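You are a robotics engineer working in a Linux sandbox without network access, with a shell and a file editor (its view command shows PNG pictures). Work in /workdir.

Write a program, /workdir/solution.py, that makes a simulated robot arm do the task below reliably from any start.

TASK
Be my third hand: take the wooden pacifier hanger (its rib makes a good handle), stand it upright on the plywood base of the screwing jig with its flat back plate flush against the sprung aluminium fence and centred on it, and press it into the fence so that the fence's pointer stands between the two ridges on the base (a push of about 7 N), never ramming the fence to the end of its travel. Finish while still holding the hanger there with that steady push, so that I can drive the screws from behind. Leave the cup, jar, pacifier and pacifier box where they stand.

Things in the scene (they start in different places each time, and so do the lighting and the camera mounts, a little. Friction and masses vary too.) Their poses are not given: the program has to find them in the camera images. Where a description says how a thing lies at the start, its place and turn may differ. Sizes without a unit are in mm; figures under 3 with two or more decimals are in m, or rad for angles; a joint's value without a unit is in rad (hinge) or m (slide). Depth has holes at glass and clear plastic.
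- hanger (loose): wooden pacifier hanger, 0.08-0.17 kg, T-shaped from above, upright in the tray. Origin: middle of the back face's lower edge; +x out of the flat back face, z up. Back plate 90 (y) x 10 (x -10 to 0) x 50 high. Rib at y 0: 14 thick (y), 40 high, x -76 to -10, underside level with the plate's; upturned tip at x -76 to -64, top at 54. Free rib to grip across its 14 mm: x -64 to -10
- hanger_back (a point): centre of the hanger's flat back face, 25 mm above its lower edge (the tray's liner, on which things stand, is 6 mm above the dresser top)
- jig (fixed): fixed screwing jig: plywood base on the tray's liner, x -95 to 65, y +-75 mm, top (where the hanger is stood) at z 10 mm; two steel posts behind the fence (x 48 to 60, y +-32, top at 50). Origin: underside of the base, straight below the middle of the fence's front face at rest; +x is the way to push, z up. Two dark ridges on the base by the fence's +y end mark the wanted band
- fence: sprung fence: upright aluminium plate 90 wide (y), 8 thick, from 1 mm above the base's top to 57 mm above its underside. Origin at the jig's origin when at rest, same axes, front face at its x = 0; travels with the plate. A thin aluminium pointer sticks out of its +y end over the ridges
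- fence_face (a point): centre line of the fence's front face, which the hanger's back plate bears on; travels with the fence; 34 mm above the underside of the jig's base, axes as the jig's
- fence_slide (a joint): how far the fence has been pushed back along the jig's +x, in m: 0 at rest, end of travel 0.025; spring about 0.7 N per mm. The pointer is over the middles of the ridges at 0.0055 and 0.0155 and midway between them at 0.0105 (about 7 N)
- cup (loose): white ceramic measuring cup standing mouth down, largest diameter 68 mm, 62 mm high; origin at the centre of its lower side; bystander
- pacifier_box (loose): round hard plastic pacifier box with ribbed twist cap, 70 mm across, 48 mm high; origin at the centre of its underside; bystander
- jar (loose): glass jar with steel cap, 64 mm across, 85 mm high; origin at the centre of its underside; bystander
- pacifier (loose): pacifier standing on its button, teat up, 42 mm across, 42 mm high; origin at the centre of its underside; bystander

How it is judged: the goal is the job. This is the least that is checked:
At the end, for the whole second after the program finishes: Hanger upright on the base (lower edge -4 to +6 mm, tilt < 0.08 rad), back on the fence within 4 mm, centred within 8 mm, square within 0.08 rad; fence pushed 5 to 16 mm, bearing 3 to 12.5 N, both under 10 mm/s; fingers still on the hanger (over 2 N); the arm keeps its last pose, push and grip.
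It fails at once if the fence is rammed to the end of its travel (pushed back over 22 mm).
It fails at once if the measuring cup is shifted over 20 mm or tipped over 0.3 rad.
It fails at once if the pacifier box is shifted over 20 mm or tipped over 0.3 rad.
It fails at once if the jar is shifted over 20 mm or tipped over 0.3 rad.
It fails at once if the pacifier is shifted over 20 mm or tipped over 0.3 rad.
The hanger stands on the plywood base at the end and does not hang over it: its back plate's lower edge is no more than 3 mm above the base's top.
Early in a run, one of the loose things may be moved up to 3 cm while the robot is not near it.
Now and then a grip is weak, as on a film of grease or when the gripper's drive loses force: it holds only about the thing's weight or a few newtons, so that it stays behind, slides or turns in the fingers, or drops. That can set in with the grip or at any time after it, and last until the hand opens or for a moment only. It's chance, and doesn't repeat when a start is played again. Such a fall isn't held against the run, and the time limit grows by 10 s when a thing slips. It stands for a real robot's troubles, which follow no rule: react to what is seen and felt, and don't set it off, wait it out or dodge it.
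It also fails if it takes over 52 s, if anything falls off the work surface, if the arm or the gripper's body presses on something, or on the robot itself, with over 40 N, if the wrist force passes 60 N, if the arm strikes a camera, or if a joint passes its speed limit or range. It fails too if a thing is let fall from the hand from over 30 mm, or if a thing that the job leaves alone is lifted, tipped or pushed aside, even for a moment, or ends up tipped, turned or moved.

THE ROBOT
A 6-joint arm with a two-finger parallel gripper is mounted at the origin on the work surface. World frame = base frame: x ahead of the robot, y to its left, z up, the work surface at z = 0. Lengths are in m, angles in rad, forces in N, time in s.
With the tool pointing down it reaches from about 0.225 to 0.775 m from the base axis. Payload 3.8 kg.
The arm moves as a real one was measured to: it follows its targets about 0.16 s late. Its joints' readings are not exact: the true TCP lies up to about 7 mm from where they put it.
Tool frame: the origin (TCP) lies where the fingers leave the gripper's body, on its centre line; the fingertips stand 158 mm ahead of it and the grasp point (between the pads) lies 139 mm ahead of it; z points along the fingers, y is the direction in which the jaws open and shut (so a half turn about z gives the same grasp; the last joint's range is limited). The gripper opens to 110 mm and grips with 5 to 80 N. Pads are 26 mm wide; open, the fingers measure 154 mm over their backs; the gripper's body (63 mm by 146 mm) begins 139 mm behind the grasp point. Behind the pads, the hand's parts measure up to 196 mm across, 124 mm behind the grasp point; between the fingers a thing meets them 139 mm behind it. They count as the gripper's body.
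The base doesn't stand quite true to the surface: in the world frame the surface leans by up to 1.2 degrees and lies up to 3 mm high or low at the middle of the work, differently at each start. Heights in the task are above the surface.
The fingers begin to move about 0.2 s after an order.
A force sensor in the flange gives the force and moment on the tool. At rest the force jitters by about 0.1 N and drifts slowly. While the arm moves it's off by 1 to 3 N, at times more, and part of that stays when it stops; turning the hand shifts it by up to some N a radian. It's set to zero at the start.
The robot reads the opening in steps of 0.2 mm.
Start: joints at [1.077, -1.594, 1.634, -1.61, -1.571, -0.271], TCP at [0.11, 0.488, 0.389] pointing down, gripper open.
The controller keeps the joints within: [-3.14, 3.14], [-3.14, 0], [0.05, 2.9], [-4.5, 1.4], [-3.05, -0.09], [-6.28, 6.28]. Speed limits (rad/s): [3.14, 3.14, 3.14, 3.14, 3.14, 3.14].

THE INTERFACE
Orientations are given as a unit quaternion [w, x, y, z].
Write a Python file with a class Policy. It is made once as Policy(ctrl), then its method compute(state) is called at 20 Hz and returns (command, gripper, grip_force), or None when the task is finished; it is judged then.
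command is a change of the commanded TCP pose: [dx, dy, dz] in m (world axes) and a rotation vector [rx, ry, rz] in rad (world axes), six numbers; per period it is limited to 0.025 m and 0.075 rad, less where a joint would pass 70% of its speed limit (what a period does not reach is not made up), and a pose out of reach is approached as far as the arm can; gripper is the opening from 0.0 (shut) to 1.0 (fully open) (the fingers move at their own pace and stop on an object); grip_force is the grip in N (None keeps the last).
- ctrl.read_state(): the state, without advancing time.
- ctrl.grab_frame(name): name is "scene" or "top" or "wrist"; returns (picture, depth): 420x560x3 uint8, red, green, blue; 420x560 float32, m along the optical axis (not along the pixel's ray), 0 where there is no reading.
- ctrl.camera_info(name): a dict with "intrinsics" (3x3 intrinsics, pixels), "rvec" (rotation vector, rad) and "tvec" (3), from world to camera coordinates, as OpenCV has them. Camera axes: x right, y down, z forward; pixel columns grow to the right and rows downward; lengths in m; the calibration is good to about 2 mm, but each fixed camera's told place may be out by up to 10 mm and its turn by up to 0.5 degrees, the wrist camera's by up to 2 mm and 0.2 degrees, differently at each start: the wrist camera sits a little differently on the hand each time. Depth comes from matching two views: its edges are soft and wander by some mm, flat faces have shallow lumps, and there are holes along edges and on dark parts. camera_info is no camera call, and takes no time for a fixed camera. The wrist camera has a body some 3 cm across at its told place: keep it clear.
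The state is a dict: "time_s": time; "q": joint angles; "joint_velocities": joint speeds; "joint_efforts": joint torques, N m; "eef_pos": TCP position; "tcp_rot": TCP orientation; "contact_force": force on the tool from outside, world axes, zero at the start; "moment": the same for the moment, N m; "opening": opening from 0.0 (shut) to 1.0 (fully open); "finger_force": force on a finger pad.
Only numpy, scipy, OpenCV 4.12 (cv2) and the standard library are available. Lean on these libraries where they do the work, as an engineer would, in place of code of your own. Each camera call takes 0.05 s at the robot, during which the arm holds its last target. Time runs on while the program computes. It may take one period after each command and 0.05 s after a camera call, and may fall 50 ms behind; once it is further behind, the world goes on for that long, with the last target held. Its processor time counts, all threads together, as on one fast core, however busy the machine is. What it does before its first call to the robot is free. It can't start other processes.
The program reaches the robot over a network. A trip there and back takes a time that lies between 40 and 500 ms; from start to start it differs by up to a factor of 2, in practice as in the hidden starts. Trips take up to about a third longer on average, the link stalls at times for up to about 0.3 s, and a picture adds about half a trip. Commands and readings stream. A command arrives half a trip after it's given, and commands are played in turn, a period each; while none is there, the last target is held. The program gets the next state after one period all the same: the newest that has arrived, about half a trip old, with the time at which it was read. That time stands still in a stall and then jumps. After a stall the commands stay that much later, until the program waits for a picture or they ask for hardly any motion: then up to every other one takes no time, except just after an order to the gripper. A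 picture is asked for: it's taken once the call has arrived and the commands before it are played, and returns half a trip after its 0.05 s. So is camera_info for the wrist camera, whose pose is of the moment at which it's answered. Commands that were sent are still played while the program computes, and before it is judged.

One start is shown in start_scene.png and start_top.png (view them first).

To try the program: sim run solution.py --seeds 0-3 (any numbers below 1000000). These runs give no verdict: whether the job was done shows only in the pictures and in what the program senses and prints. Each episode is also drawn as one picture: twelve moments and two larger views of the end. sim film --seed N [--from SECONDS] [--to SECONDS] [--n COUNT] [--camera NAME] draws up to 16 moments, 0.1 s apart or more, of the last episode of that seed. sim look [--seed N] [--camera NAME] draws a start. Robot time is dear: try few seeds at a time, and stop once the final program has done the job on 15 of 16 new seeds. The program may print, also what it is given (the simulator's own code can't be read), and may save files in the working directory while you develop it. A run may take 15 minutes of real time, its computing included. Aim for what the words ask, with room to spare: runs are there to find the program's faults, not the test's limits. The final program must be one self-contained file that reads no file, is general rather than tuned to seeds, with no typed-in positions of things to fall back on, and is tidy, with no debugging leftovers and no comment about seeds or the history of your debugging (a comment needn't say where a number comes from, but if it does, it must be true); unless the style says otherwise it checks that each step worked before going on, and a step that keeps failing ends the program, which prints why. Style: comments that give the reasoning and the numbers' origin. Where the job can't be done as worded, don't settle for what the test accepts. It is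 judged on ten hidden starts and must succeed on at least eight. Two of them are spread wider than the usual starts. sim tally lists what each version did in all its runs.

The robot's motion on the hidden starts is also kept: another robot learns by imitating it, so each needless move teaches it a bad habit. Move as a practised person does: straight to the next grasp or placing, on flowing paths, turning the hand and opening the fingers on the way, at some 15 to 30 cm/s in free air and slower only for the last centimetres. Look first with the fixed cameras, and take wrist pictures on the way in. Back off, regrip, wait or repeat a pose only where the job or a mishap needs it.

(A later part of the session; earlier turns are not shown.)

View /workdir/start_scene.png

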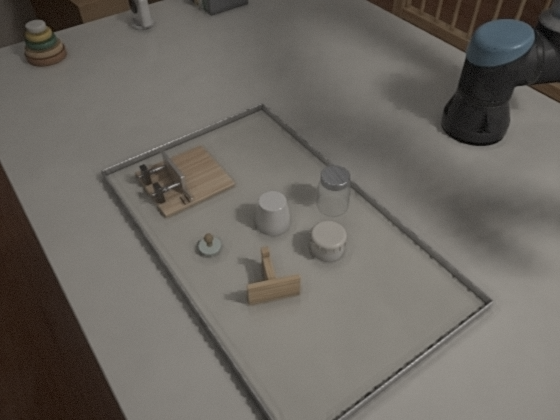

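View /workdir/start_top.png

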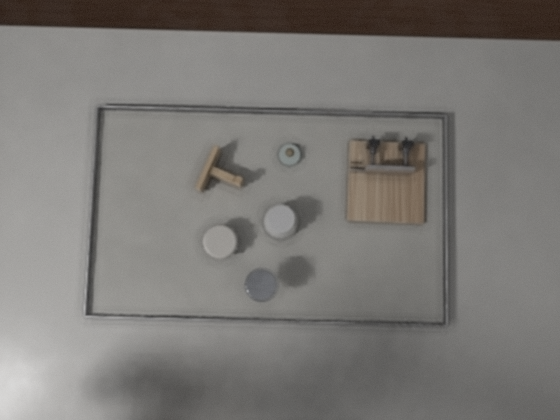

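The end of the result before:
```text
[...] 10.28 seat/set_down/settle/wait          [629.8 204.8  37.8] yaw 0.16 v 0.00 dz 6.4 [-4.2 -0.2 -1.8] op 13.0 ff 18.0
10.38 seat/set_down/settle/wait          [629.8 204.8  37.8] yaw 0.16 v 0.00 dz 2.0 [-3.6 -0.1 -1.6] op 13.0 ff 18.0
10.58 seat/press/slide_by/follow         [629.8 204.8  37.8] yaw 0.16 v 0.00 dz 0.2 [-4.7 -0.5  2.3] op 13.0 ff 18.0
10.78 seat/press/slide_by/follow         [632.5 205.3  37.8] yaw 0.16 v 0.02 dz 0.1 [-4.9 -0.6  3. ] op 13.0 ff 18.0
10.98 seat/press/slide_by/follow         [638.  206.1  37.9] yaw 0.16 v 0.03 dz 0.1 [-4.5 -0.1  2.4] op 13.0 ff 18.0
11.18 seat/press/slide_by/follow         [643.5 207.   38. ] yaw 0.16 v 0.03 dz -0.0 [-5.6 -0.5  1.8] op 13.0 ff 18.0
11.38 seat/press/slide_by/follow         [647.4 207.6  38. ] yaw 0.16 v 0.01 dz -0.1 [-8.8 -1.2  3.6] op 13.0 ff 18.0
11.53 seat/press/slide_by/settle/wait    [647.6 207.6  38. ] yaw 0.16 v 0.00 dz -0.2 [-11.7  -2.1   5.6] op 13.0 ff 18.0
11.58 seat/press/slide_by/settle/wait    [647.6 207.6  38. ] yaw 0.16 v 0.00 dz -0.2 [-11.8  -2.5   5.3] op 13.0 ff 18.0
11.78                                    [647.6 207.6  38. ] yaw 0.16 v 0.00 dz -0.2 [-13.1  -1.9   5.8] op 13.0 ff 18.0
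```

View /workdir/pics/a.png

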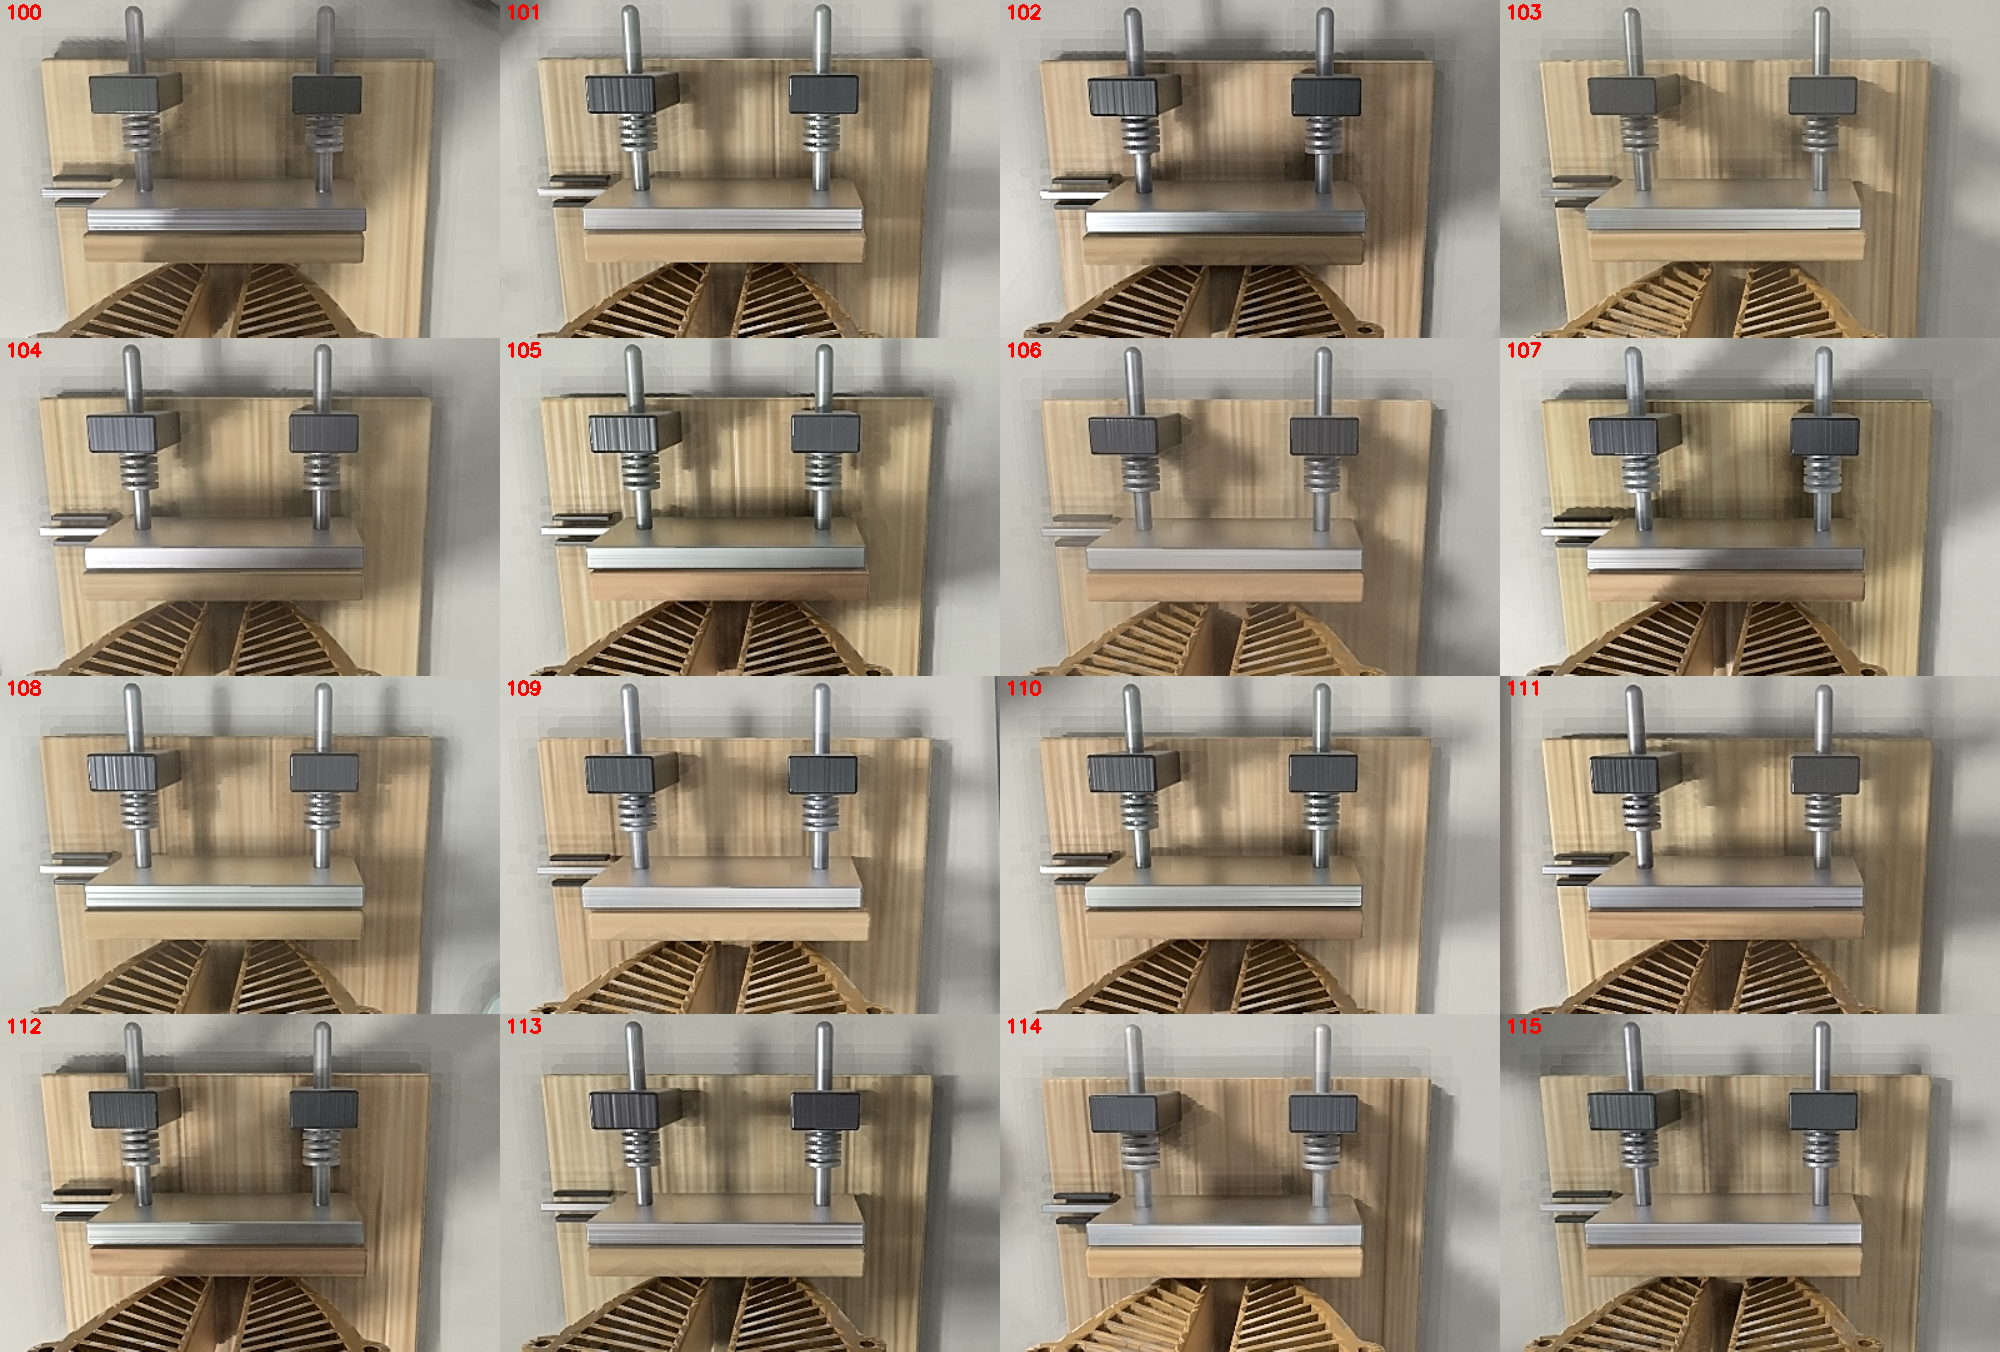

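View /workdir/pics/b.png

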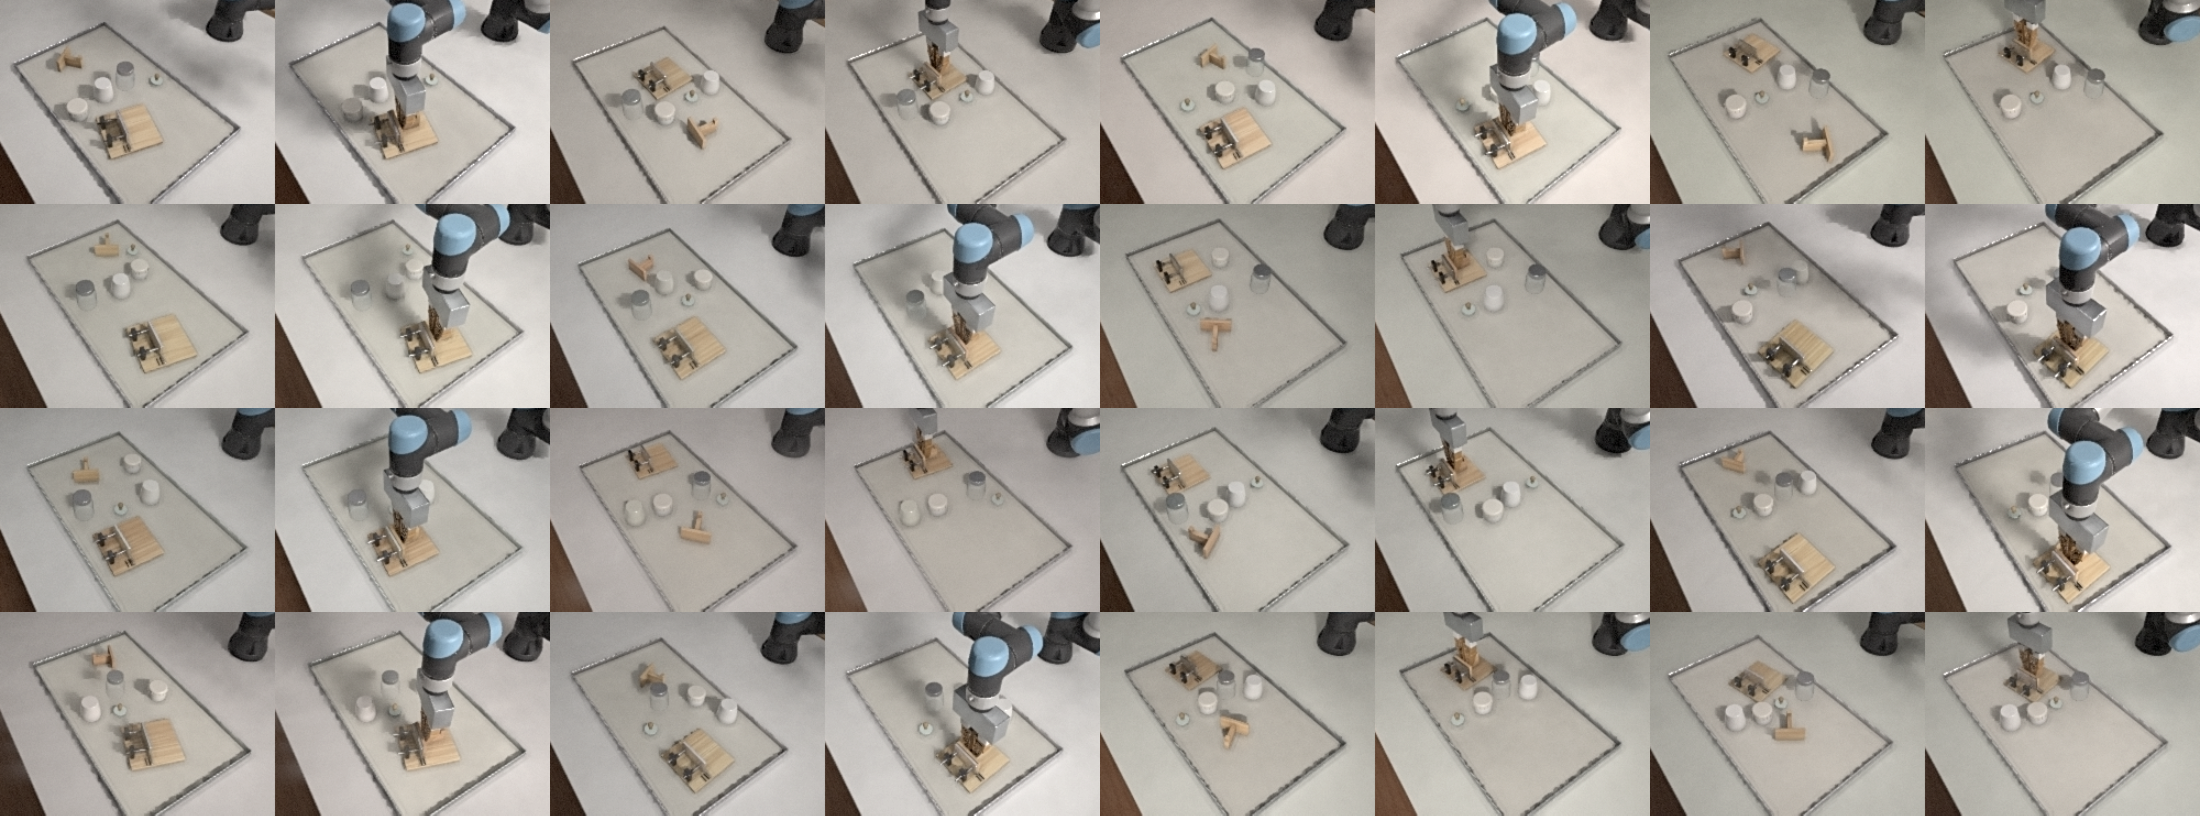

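```bash
cd /workdir; python3 - <<'E'
import sys;sys.path.insert(0,'/workdir/dev');from ed import Ed
with Ed() as r:
    r('''        yield from self.follow(stroke(place_of(self.hanger @ GRASP, self.place[5]) - self.place, 0.1))
''','''        goal = place_of(self.hanger @ GRASP, self.place[5])
        yield from self.follow(stroke(goal - self.place, 0.1))
''')
from t1 import *
p=pickle.load(open('data/r_642_117.pkl','rb'))['pics'][2];v=View(p['frame'],p['K'],p['camera'],.15);q=v.points_in(p['tool'])[v.valid&v.wood]
for z in np.arange(.06,.125,.01):
    m=(abs(q[:,2]-z)<.001)&(abs(q[:,0]+.0105)<.002)&(q[:,1]<0);print('from tip %.0f'%((.158-z)*1e3),'thickness %.1f'%((np.percentile(-q[m,1],97)-.0065)*1e3))
E
cat dev/run.py dev/hook_drop.py > dev/drop.py; sim run dev/drop.py --seeds 15;  sim run dev/drop.py --seeds 17
```

```text
from tip 98 thickness 35.0
from tip 88 thickness 37.2
from tip 78 thickness 31.4
from tip 68 thickness 28.3
from tip 58 thickness 26.5
from tip 48 thickness 23.5
from tip 38 thickness 18.8
seed 15: ran (19.59 s, 0.05 s of it while the program computed)
  peaks (forces smoothed over 0.04 s; joint_speed as a share of its limit): {'wrist_N': 10.29, 'joint_speed': 0.54}
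  printed:
    INJECT drop 21 6.5667 [ 0.54551374 -0.15074695  0.13814346  0.01850464  0.00368849  1.66864023]
      7.2 s: the grip has lost force
      7.6 s: the hanger has left the fingers
     18.2 s: holding: fence at 10.0 mm, push 10.3 N with friction, 5.8 N on the base; hanger 0.4 mm off the fence, -0.1 mm off centre, -0.2 mm above the base, turned -0.001 and tilted 0.002 rad
    r_627_181 load None
seed 15 drawn, picture: /workdir/pics/film_51_15.png
1 run
seed 17: ran (23.73 s, 0.1 s of it while the program computed)
  peaks (forces smoothed over 0.04 s; joint_speed as a share of its limit): {'wrist_N': 2.45, 'joint_speed': 0.47}
  printed:
    INJECT drop 19 5.8917 [0.5407904  0.0080621  0.12451362 0.02001724 0.00408807 0.59175623]
      6.3 s: the grip has lost force
      6.7 s: the hanger has left the fingers
     10.6 s: the wrist camera does not show the hanger standing
     14.0 s: the fingers shut to 0 mm, so not on the rib
     20.0 s: the wrist camera does not show the hanger standing
     22.3 s: the wrist camera does not show the hanger standing
     22.3 s: giving up: the job has gone wrong 5 times
    r_643_190 load None
seed 17 drawn, picture: /workdir/pics/film_52_17.png
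1 run
```

```bash
cd /workdir; cat > dev/t6.py <<'E'
import sys,pickle,glob
sys.path.insert(0,'dev');from t1 import *
ims=[]
for f in sys.argv[1:]:
  d=pickle.load(open(f'data/{f}.pkl','rb'))
  for k,p in enumerate(d['pics']):
    w=p['name']=='wrist';v=View(p['frame'],p['K'],p['camera'],WRIST_WOOD if w else FIXED_WOOD);J=p['jig'] if p['jig'] is not None else find_jig(v)
    n=WRIST_NOISE if w else FIXED_NOISE
    try:L=p['liner'] if w else liner_plane(v,J[:2,3],n)
    except Mishap: continue
    H=find_hanger(v,L,n,J);print(f,k,p['name'],show(None if H is None else relative(L,H)))
    if H is not None and k>1:
        im=p['frame'][0][...,::-1].copy();wire(im,v,H,HANGER_BOXES,(0,255,0),1);ims.append(im)
if ims:cv2.imwrite('pics/a.png',np.hstack(ims[:4]))
E
python3 dev/t6.py r_643_190 r_602_-137
```

View /workdir/pics/a.png

```text
r_643_190 0 top (array([529. , -54.5,  -6.6]), array([0.   , 0.   , 0.912]))
r_643_190 1 wrist (array([532.3, -63.5,   5.8]), array([0.  , 0.  , 0.94]))
r_643_190 2 wrist None
r_643_190 3 scene (array([556.4,  58.8,  26.6]), array([0.   , 0.   , 2.143]))
r_643_190 4 wrist None
r_643_190 5 wrist (array([576. ,  76.8,  27.7]), array([0.   , 0.   , 2.365]))
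r_643_190 6 wrist (array([567.8,  68.5,  27.9]), array([0.   , 0.   , 2.359]))
r_643_190 7 wrist None
r_643_190 8 scene None
r_643_190 9 top None
r_643_190 10 top (array([559.1,  80.1,  24.4]), array([0.   , 0.   , 2.581]))
r_643_190 11 wrist None
r_643_190 12 wrist None
r_643_190 13 scene (array([575.5,  70.1,  25. ]), array([0.   , 0.   , 1.816]))
r_643_190 14 wrist None
r_602_-137 0 top (array([587.2, 158.4,  -7.1]), array([ 0.   ,  0.   , -2.273]))
r_602_-137 1 wrist (array([609.3, 138.7,  -3.8]), array([ 0.   ,  0.   , -2.217]))
r_602_-137 2 wrist None
r_602_-137 3 scene None
r_602_-137 4 top None
r_602_-137 5 top (array([588.5, -34.1,  24.3]), array([0.   , 0.   , 2.234]))
r_602_-137 6 wrist None
r_602_-137 7 wrist None
r_602_-137 8 scene None
r_602_-137 9 top None
r_602_-137 10 top None
r_602_-137 11 wrist None
r_602_-137 12 scene None
r_602_-137 13 top None
r_602_-137 14 top (array([590.2, -30.6,  24.2]), array([0.   , 0.   , 2.292]))
r_602_-137 15 wrist None
r_602_-137 16 wrist None
r_602_-137 17 scene None
r_602_-137 18 top None
r_602_-137 19 top (array([589.6, -32.3,  24. ]), array([0.   , 0.   , 2.332]))
r_602_-137 20 wrist None
```

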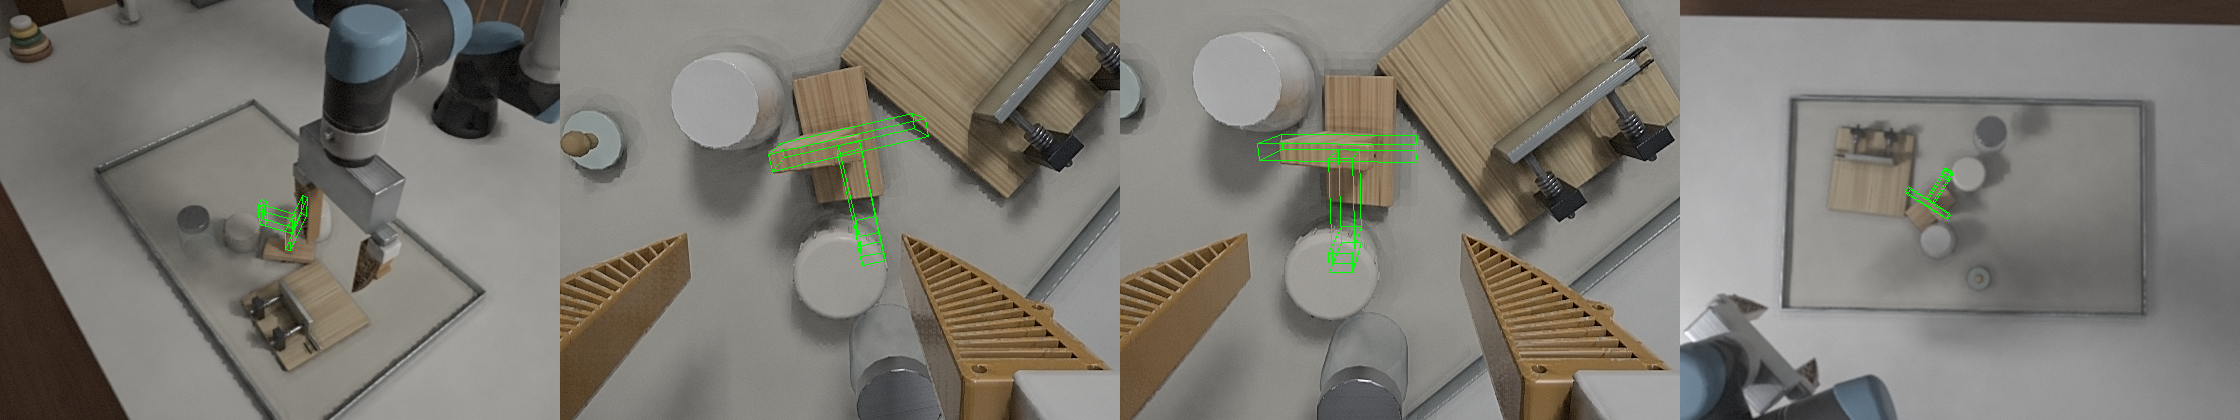

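```bash
cd /workdir; python3 - <<'E'
import sys;sys.path.insert(0,'/workdir/dev');from ed import Ed
with Ed() as r:
    r('''        if share > best_share:
''','''        # It has to rest on the liner or the base. The upright rib of a hanger that lies on its
        # back also fits the plate's shape, but 26 mm up in the air.
        corners = np.array([[0.0, -0.045, 0.0], [0.0, 0.045, 0.0], [-0.076, 0.0, 0.0]])
        if share > best_share and local(liner, apply(found, corners))[:, 2].min() < 0.018:
''')
    r('''    # The fingers thicken from a point to 22 mm over about 8 cm; 3 mm more are kept free.
    room = np.percentile(abs(y[beside]) - 0.3 * z[beside], 2) - 0.003
''','''    # Wrist pictures show the fingers to thicken by about 0.45 mm per mm from their tips, which will
    # stand 8 mm up; 3 mm more are kept free.
    room = np.percentile(abs(y[beside]) - 0.45 * (z[beside] - 0.008), 2) - 0.003
''')
    r("(z > 0.11) & (x < -0.009)   #","(z > 0.113) & (x < -0.009)  #")
    r("# 12 mm beside the rib, yet the fingers stay within the plate's width","# 12 mm beside the rib; wider would only bring bystanders nearer")
E
python3 dev/t6.py r_643_190 r_602_-137 | grep -v None; python3 dev/t5.py | awk '{for(i=1;i<=NF;i++)if($i=="open")printf "%s ",$(i+1)}END{print NR}'; awk 'length>100{print FNR}' solution.py; grep -n -i -e seed -e dbg -e pickle solution.py
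sim run solution.py --seeds 200-215 | grep -v -e drawn -e printed
```

```text
r_643_190 0 top (array([529. , -54.5,  -6.6]), array([0.   , 0.   , 0.912]))
r_643_190 1 wrist (array([532.3, -63.5,   5.8]), array([0.  , 0.  , 0.94]))
r_602_-137 0 top (array([587.2, 158.4,  -7.1]), array([ 0.   ,  0.   , -2.273]))
r_602_-137 1 wrist (array([609.3, 138.7,  -3.8]), array([ 0.   ,  0.   , -2.217]))
38 38 38 38 38 38 38 38 38 38 38 38 38 38 38 38 38 38 38 38 38 38 38 38 38 38 38 38 38 38 38 38 38 38 38 38 38 38 38
seed 200: ran (13.53 s, 0.05 s of it while the program computed)
  peaks (forces smoothed over 0.04 s; joint_speed as a share of its limit): {'wrist_N': 10.48, 'joint_speed': 0.51}
     12.2 s: holding: fence at 10.1 mm, push 10.2 N with friction, 5.0 N on the base; hanger 0.3 mm off the fence, 0.1 mm off centre, -0.2 mm above the base, turned 0.002 and tilted 0.004 rad
seed 201: ran (16.41 s, 0.05 s of it while the program computed)
  peaks (forces smoothed over 0.04 s; joint_speed as a share of its limit): {'wrist_N': 11.05, 'joint_speed': 0.29}
      5.6 s: the grip has lost force
      6.3 s: the hanger has left the fingers
     15.1 s: holding: fence at 10.6 mm, push 11.6 N with friction, 6.2 N on the base; hanger 0.4 mm off the fence, 0.0 mm off centre, -0.2 mm above the base, turned 0.001 and tilted 0.003 rad
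seed 202: ran (13.03 s, 0.05 s of it while the program computed)
  peaks (forces smoothed over 0.04 s; joint_speed as a share of its limit): {'wrist_N': 11.97, 'joint_speed': 0.5}
     11.7 s: holding: fence at 10.6 mm, push 11.0 N with friction, 6.9 N on the base; hanger 0.3 mm off the fence, 0.1 mm off centre, 0.3 mm above the base, turned -0.001 and tilted 0.002 rad
seed 203: ran (13.93 s, 0.05 s of it while the program computed)
  peaks (forces smoothed over 0.04 s; joint_speed as a share of its limit): {'wrist_N': 11.24, 'joint_speed': 0.49}
     12.6 s: holding: fence at 10.1 mm, push 10.1 N with friction, 5.4 N on the base; hanger -0.0 mm off the fence, 0.0 mm off centre, 0.0 mm above the base, turned 0.004 and tilted 0.003 rad
seed 204: ran (11.88 s)
  peaks (forces smoothed over 0.04 s; joint_speed as a share of its limit): {'wrist_N': 11.69, 'joint_speed': 0.25}
     10.6 s: holding: fence at 10.8 mm, push 11.0 N with friction, 6.8 N on the base; hanger 0.5 mm off the fence, 0.6 mm off centre, 0.0 mm above the base, turned 0.000 and tilted 0.005 rad
seed 205: ran (12.0 s)
  peaks (forces smoothed over 0.04 s; joint_speed as a share of its limit): {'wrist_N': 10.71, 'joint_speed': 0.25}
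     10.7 s: holding: fence at 10.2 mm, push 9.8 N with friction, 5.3 N on the base; hanger 0.5 mm off the fence, 0.8 mm off centre, -0.1 mm above the base, turned 0.001 and tilted 0.002 rad
seed 206: ran (12.97 s, 0.05 s of it while the program computed)
  peaks (forces smoothed over 0.04 s; joint_speed as a share of its limit): {'wrist_N': 10.09, 'joint_speed': 0.24}
     11.6 s: holding: fence at 9.8 mm, push 9.7 N with friction, 6.1 N on the base; hanger 0.6 mm off the fence, 0.6 mm off centre, -0.1 mm above the base, turned -0.002 and tilted 0.002 rad
seed 207: ran (20.67 s, 0.05 s of it while the program computed)
  peaks (forces smoothed over 0.04 s; joint_speed as a share of its limit): {'wrist_N': 12.31, 'joint_speed': 0.25}
      5.7 s: the grip has lost force
      6.4 s: the hanger has left the fingers
     14.7 s: the hanger has slipped by 3.7 mm and 0.00 rad
     14.7 s: gripping anew on the base
     19.3 s: holding: fence at 11.5 mm, push 11.1 N with friction, 7.7 N on the base; hanger 0.1 mm off the fence, -0.1 mm off centre, 0.2 mm above the base, turned 0.001 and tilted 0.001 rad
seed 208: ran (13.15 s, 0.05 s of it while the program computed)
  peaks (forces smoothed over 0.04 s; joint_speed as a share of its limit): {'wrist_N': 11.79, 'joint_speed': 0.29}
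     11.8 s: holding: fence at 10.4 mm, push 10.7 N with friction, 6.4 N on the base; hanger 0.3 mm off the fence, 0.1 mm off centre, 0.0 mm above the base, turned -0.000 and tilted 0.002 rad
seed 209: ran (10.98 s)
  peaks (forces smoothed over 0.04 s; joint_speed as a share of its limit): {'wrist_N': 12.37, 'joint_speed': 0.26}
      9.7 s: holding: fence at 11.0 mm, push 10.7 N with friction, 7.3 N on the base; hanger 0.7 mm off the fence, -0.4 mm off centre, 0.1 mm above the base, turned -0.000 and tilted 0.003 rad
seed 210: ran (13.03 s, 0.05 s of it while the program computed)
  peaks (forces smoothed over 0.04 s; joint_speed as a share of its limit): {'wrist_N': 10.24, 'joint_speed': 0.54}
     11.7 s: holding: fence at 11.1 mm, push 10.8 N with friction, 3.2 N on the base; hanger 0.3 mm off the fence, 0.2 mm off centre, 0.2 mm above the base, turned 0.001 and tilted 0.003 rad
seed 211: ran (12.86 s)
  peaks (forces smoothed over 0.04 s; joint_speed as a share of its limit): {'wrist_N': 10.67, 'joint_speed': 0.45}
     11.5 s: holding: fence at 10.7 mm, push 10.7 N with friction, 5.3 N on the base; hanger 0.6 mm off the fence, -0.1 mm off centre, -0.3 mm above the base, turned -0.002 and tilted 0.002 rad
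seed 212: ran (11.62 s)
  peaks (forces smoothed over 0.04 s; joint_speed as a share of its limit): {'wrist_N': 10.4, 'joint_speed': 0.46}
     10.3 s: holding: fence at 10.6 mm, push 10.6 N with friction, 5.5 N on the base; hanger 0.7 mm off the fence, -0.1 mm off centre, -0.1 mm above the base, turned -0.001 and tilted 0.003 rad
seed 213: ran (12.38 s, 0.05 s of it while the program computed)
  peaks (forces smoothed over 0.04 s; joint_speed as a share of its limit): {'wrist_N': 10.34, 'joint_speed': 0.21}
     11.0 s: holding: fence at 10.7 mm, push 10.5 N with friction, 4.3 N on the base; hanger 0.6 mm off the fence, -0.0 mm off centre, -0.3 mm above the base, turned 0.002 and tilted 0.003 rad
seed 214: ran (13.72 s)
  peaks (forces smoothed over 0.04 s; joint_speed as a share of its limit): {'wrist_N': 12.91, 'joint_speed': 0.46}
     12.4 s: holding: fence at 10.6 mm, push 11.3 N with friction, 7.4 N on the base; hanger 0.5 mm off the fence, -0.1 mm off centre, -0.2 mm above the base, turned -0.002 and tilted 0.003 rad
seed 215: ran (12.44 s)
  peaks (forces smoothed over 0.04 s; joint_speed as a share of its limit): {'wrist_N': 11.68, 'joint_speed': 0.52}
     11.1 s: holding: fence at 10.7 mm, push 10.6 N with friction, 7.6 N on the base; hanger 0.5 mm off the fence, 0.2 mm off centre, -0.0 mm above the base, turned -0.001 and tilted 0.003 rad
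16 run
```

```bash
cd /workdir; python3 - <<'E'
import cv2,glob,numpy as np,os
A=[];B=[]
for s in range(200,216):
    f=max(glob.glob(f'pics/film_*_{s}.png'),key=os.path.getmtime);im=cv2.imread(f)
    if s==207:cv2.imwrite('pics/c.png',im)
    w=cv2.resize(im[675+60:675+330,60:460],None,fx=1.1,fy=1.1);cv2.putText(w,str(s),(5,18),0,.6,(0,0,255),2);A.append(w)
    a=im[40:225,40:290];b=im[490:675,940:1190];B.append(cv2.resize(np.hstack([a,b]),None,fx=1.1,fy=1.1))
g=lambda L:np.vstack([np.hstack(L[i:i+4]) for i in range(0,16,4)])
cv2.imwrite('pics/a.png',g(A));cv2.imwrite('pics/b.png',np.clip(g(B)*1.4,0,255).astype('u1'))
E
sim tally | tail -30
```

View /workdir/pics/a.png

View /workdir/pics/b.png

View /workdir/pics/c.png

```text
versions 1-2: 8 runs
version 3, dev/run.py: 3 runs, on seeds 2-4; peak wrist force 12 N, highest fall 0 mm, largest shift of a thing to be left alone 0 mm
version 4, dev/run.py: 8 runs, on seeds 5-12; peak wrist force 18 N, highest fall 0 mm, largest shift of a thing to be left alone 0 mm
version 5, dev/drop.py: 6 runs, on seeds 13-18; peak wrist force 16 N, highest fall 90 mm, largest shift of a thing to be left alone 6 mm
version 6, dev/s1.py: 1 runs, on seeds 19; peak wrist force 22 N, highest fall 0 mm, largest shift of a thing to be left alone 0 mm
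version 7, dev/s2.py: 2 runs, on seeds 20-21; peak wrist force 18 N, highest fall 0 mm, largest shift of a thing to be left alone 0 mm
version 8, dev/s3.py: 1 runs, on seeds 22; peak wrist force 63 N, highest fall 10 mm, largest shift of a thing to be left alone 0 mm
version 9, dev/s1.py: 1 runs, on seeds 19; peak wrist force 12 N, highest fall 0 mm, largest shift of a thing to be left alone 0 mm
version 10, dev/s2.py: 2 runs, on seeds 20-21; peak wrist force 11 N, highest fall 51 mm, largest shift of a thing to be left alone 0 mm
version 11, dev/s3.py: 2 runs, on seeds 22-23; peak wrist force 48 N, highest fall 22 mm, largest shift of a thing to be left alone 0 mm
version 12, dev/run.py: 16 runs, on seeds 100-115; peak wrist force 12 N, highest fall 0 mm, largest shift of a thing to be left alone 0 mm
version 13, dev/drop.py: 2 runs, on seeds 15,17; peak wrist force 10 N, highest fall 66 mm, largest shift of a thing to be left alone 3 mm
version 14, solution.py as it stands: 16 runs, on seeds 200-215; peak wrist force 13 N, highest fall 0 mm, largest shift of a thing to be left alone 0 mm
```

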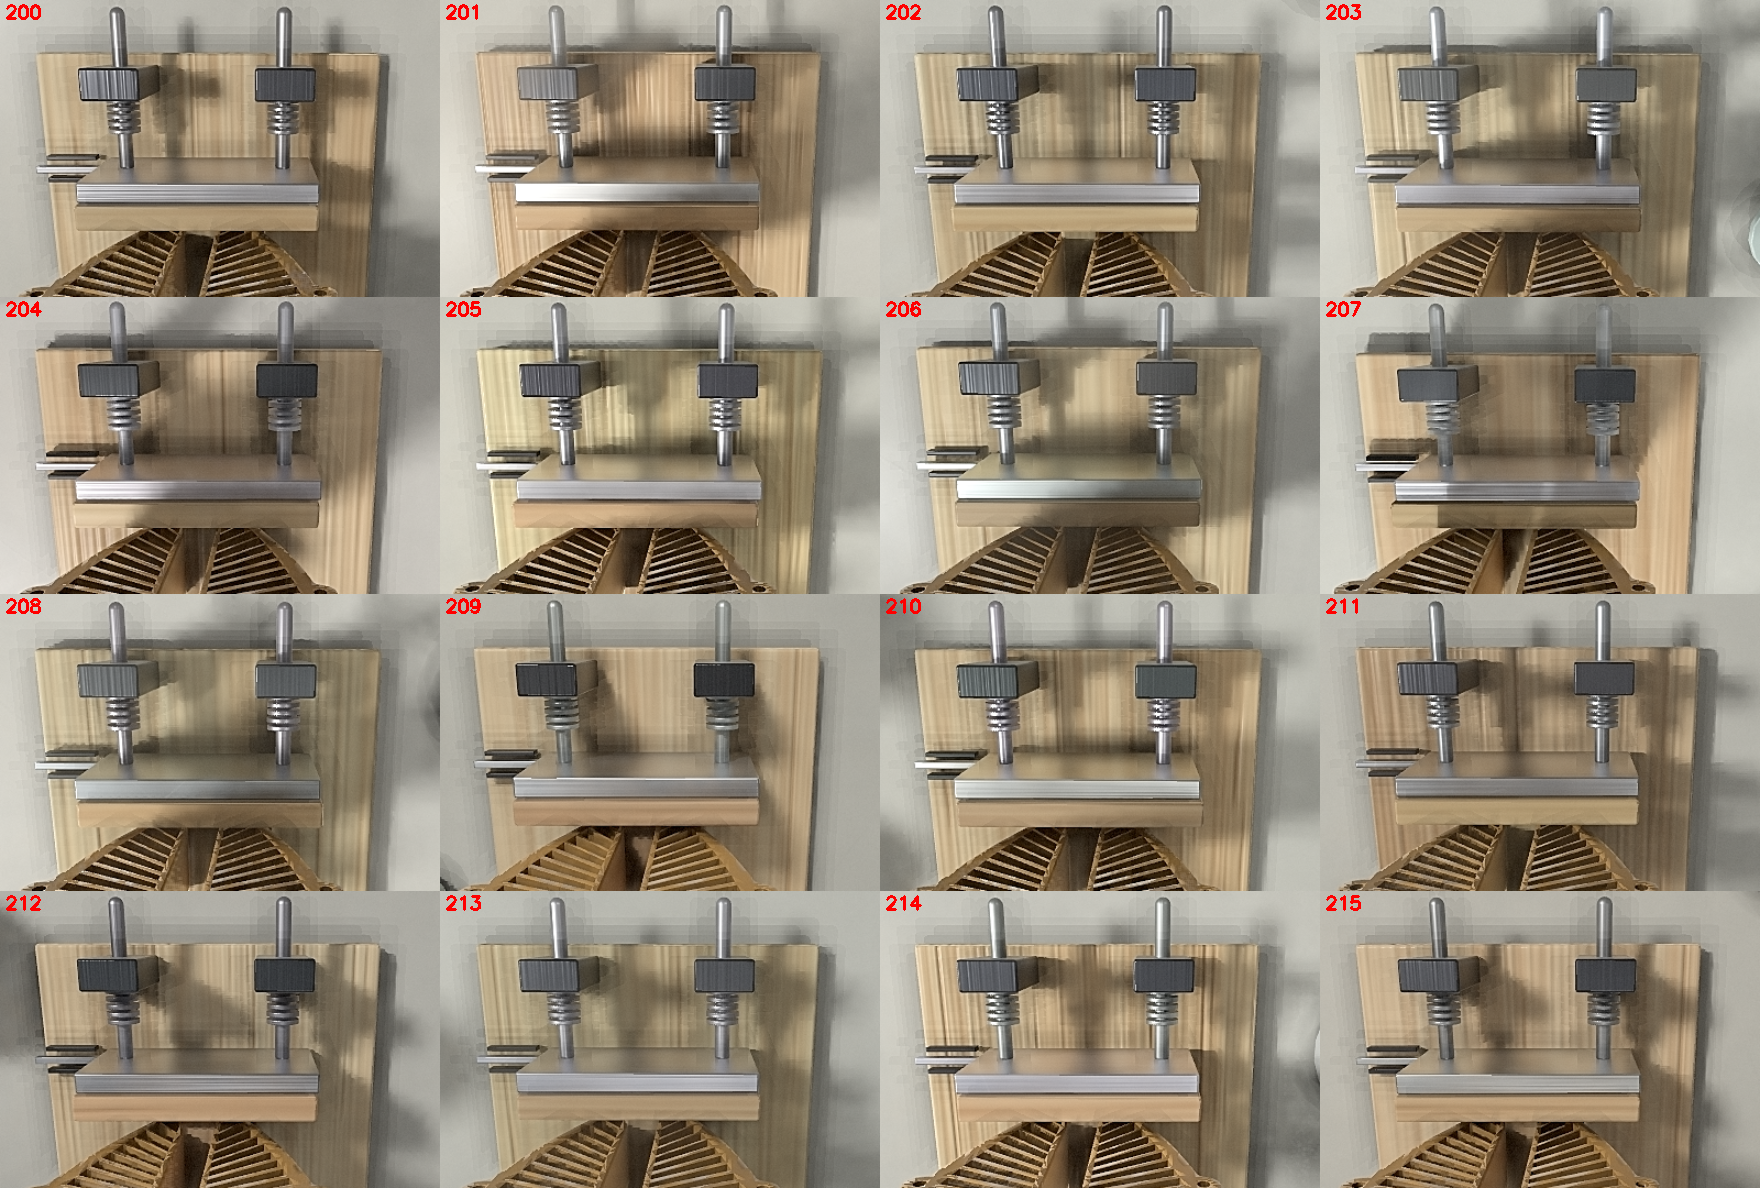

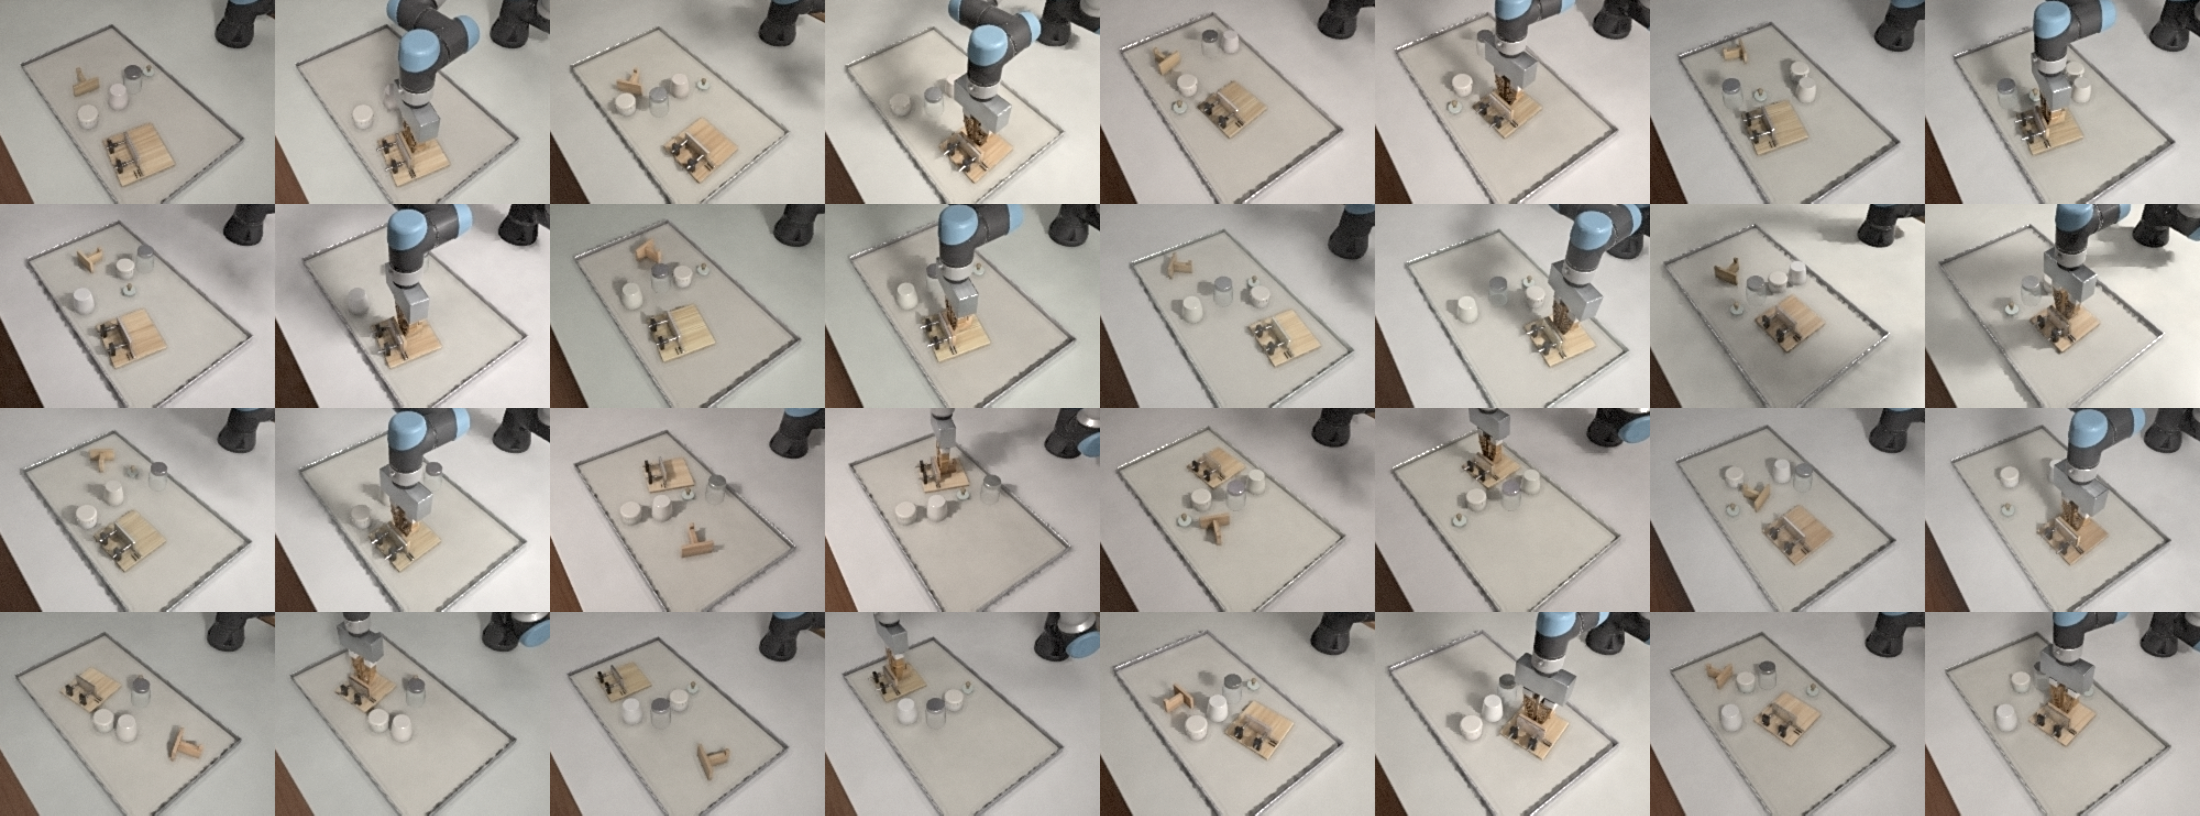

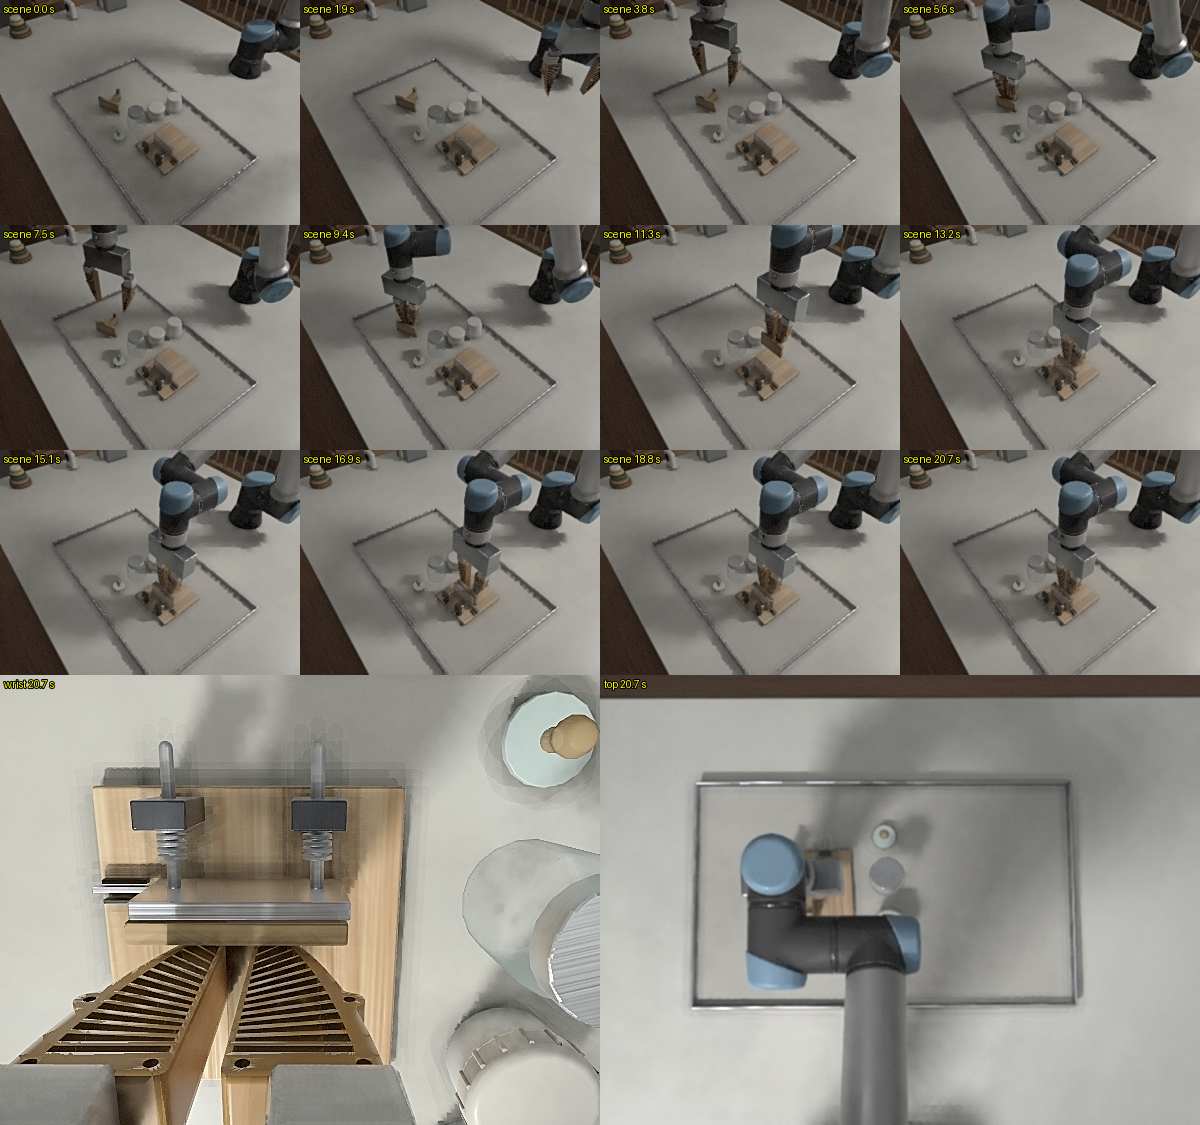

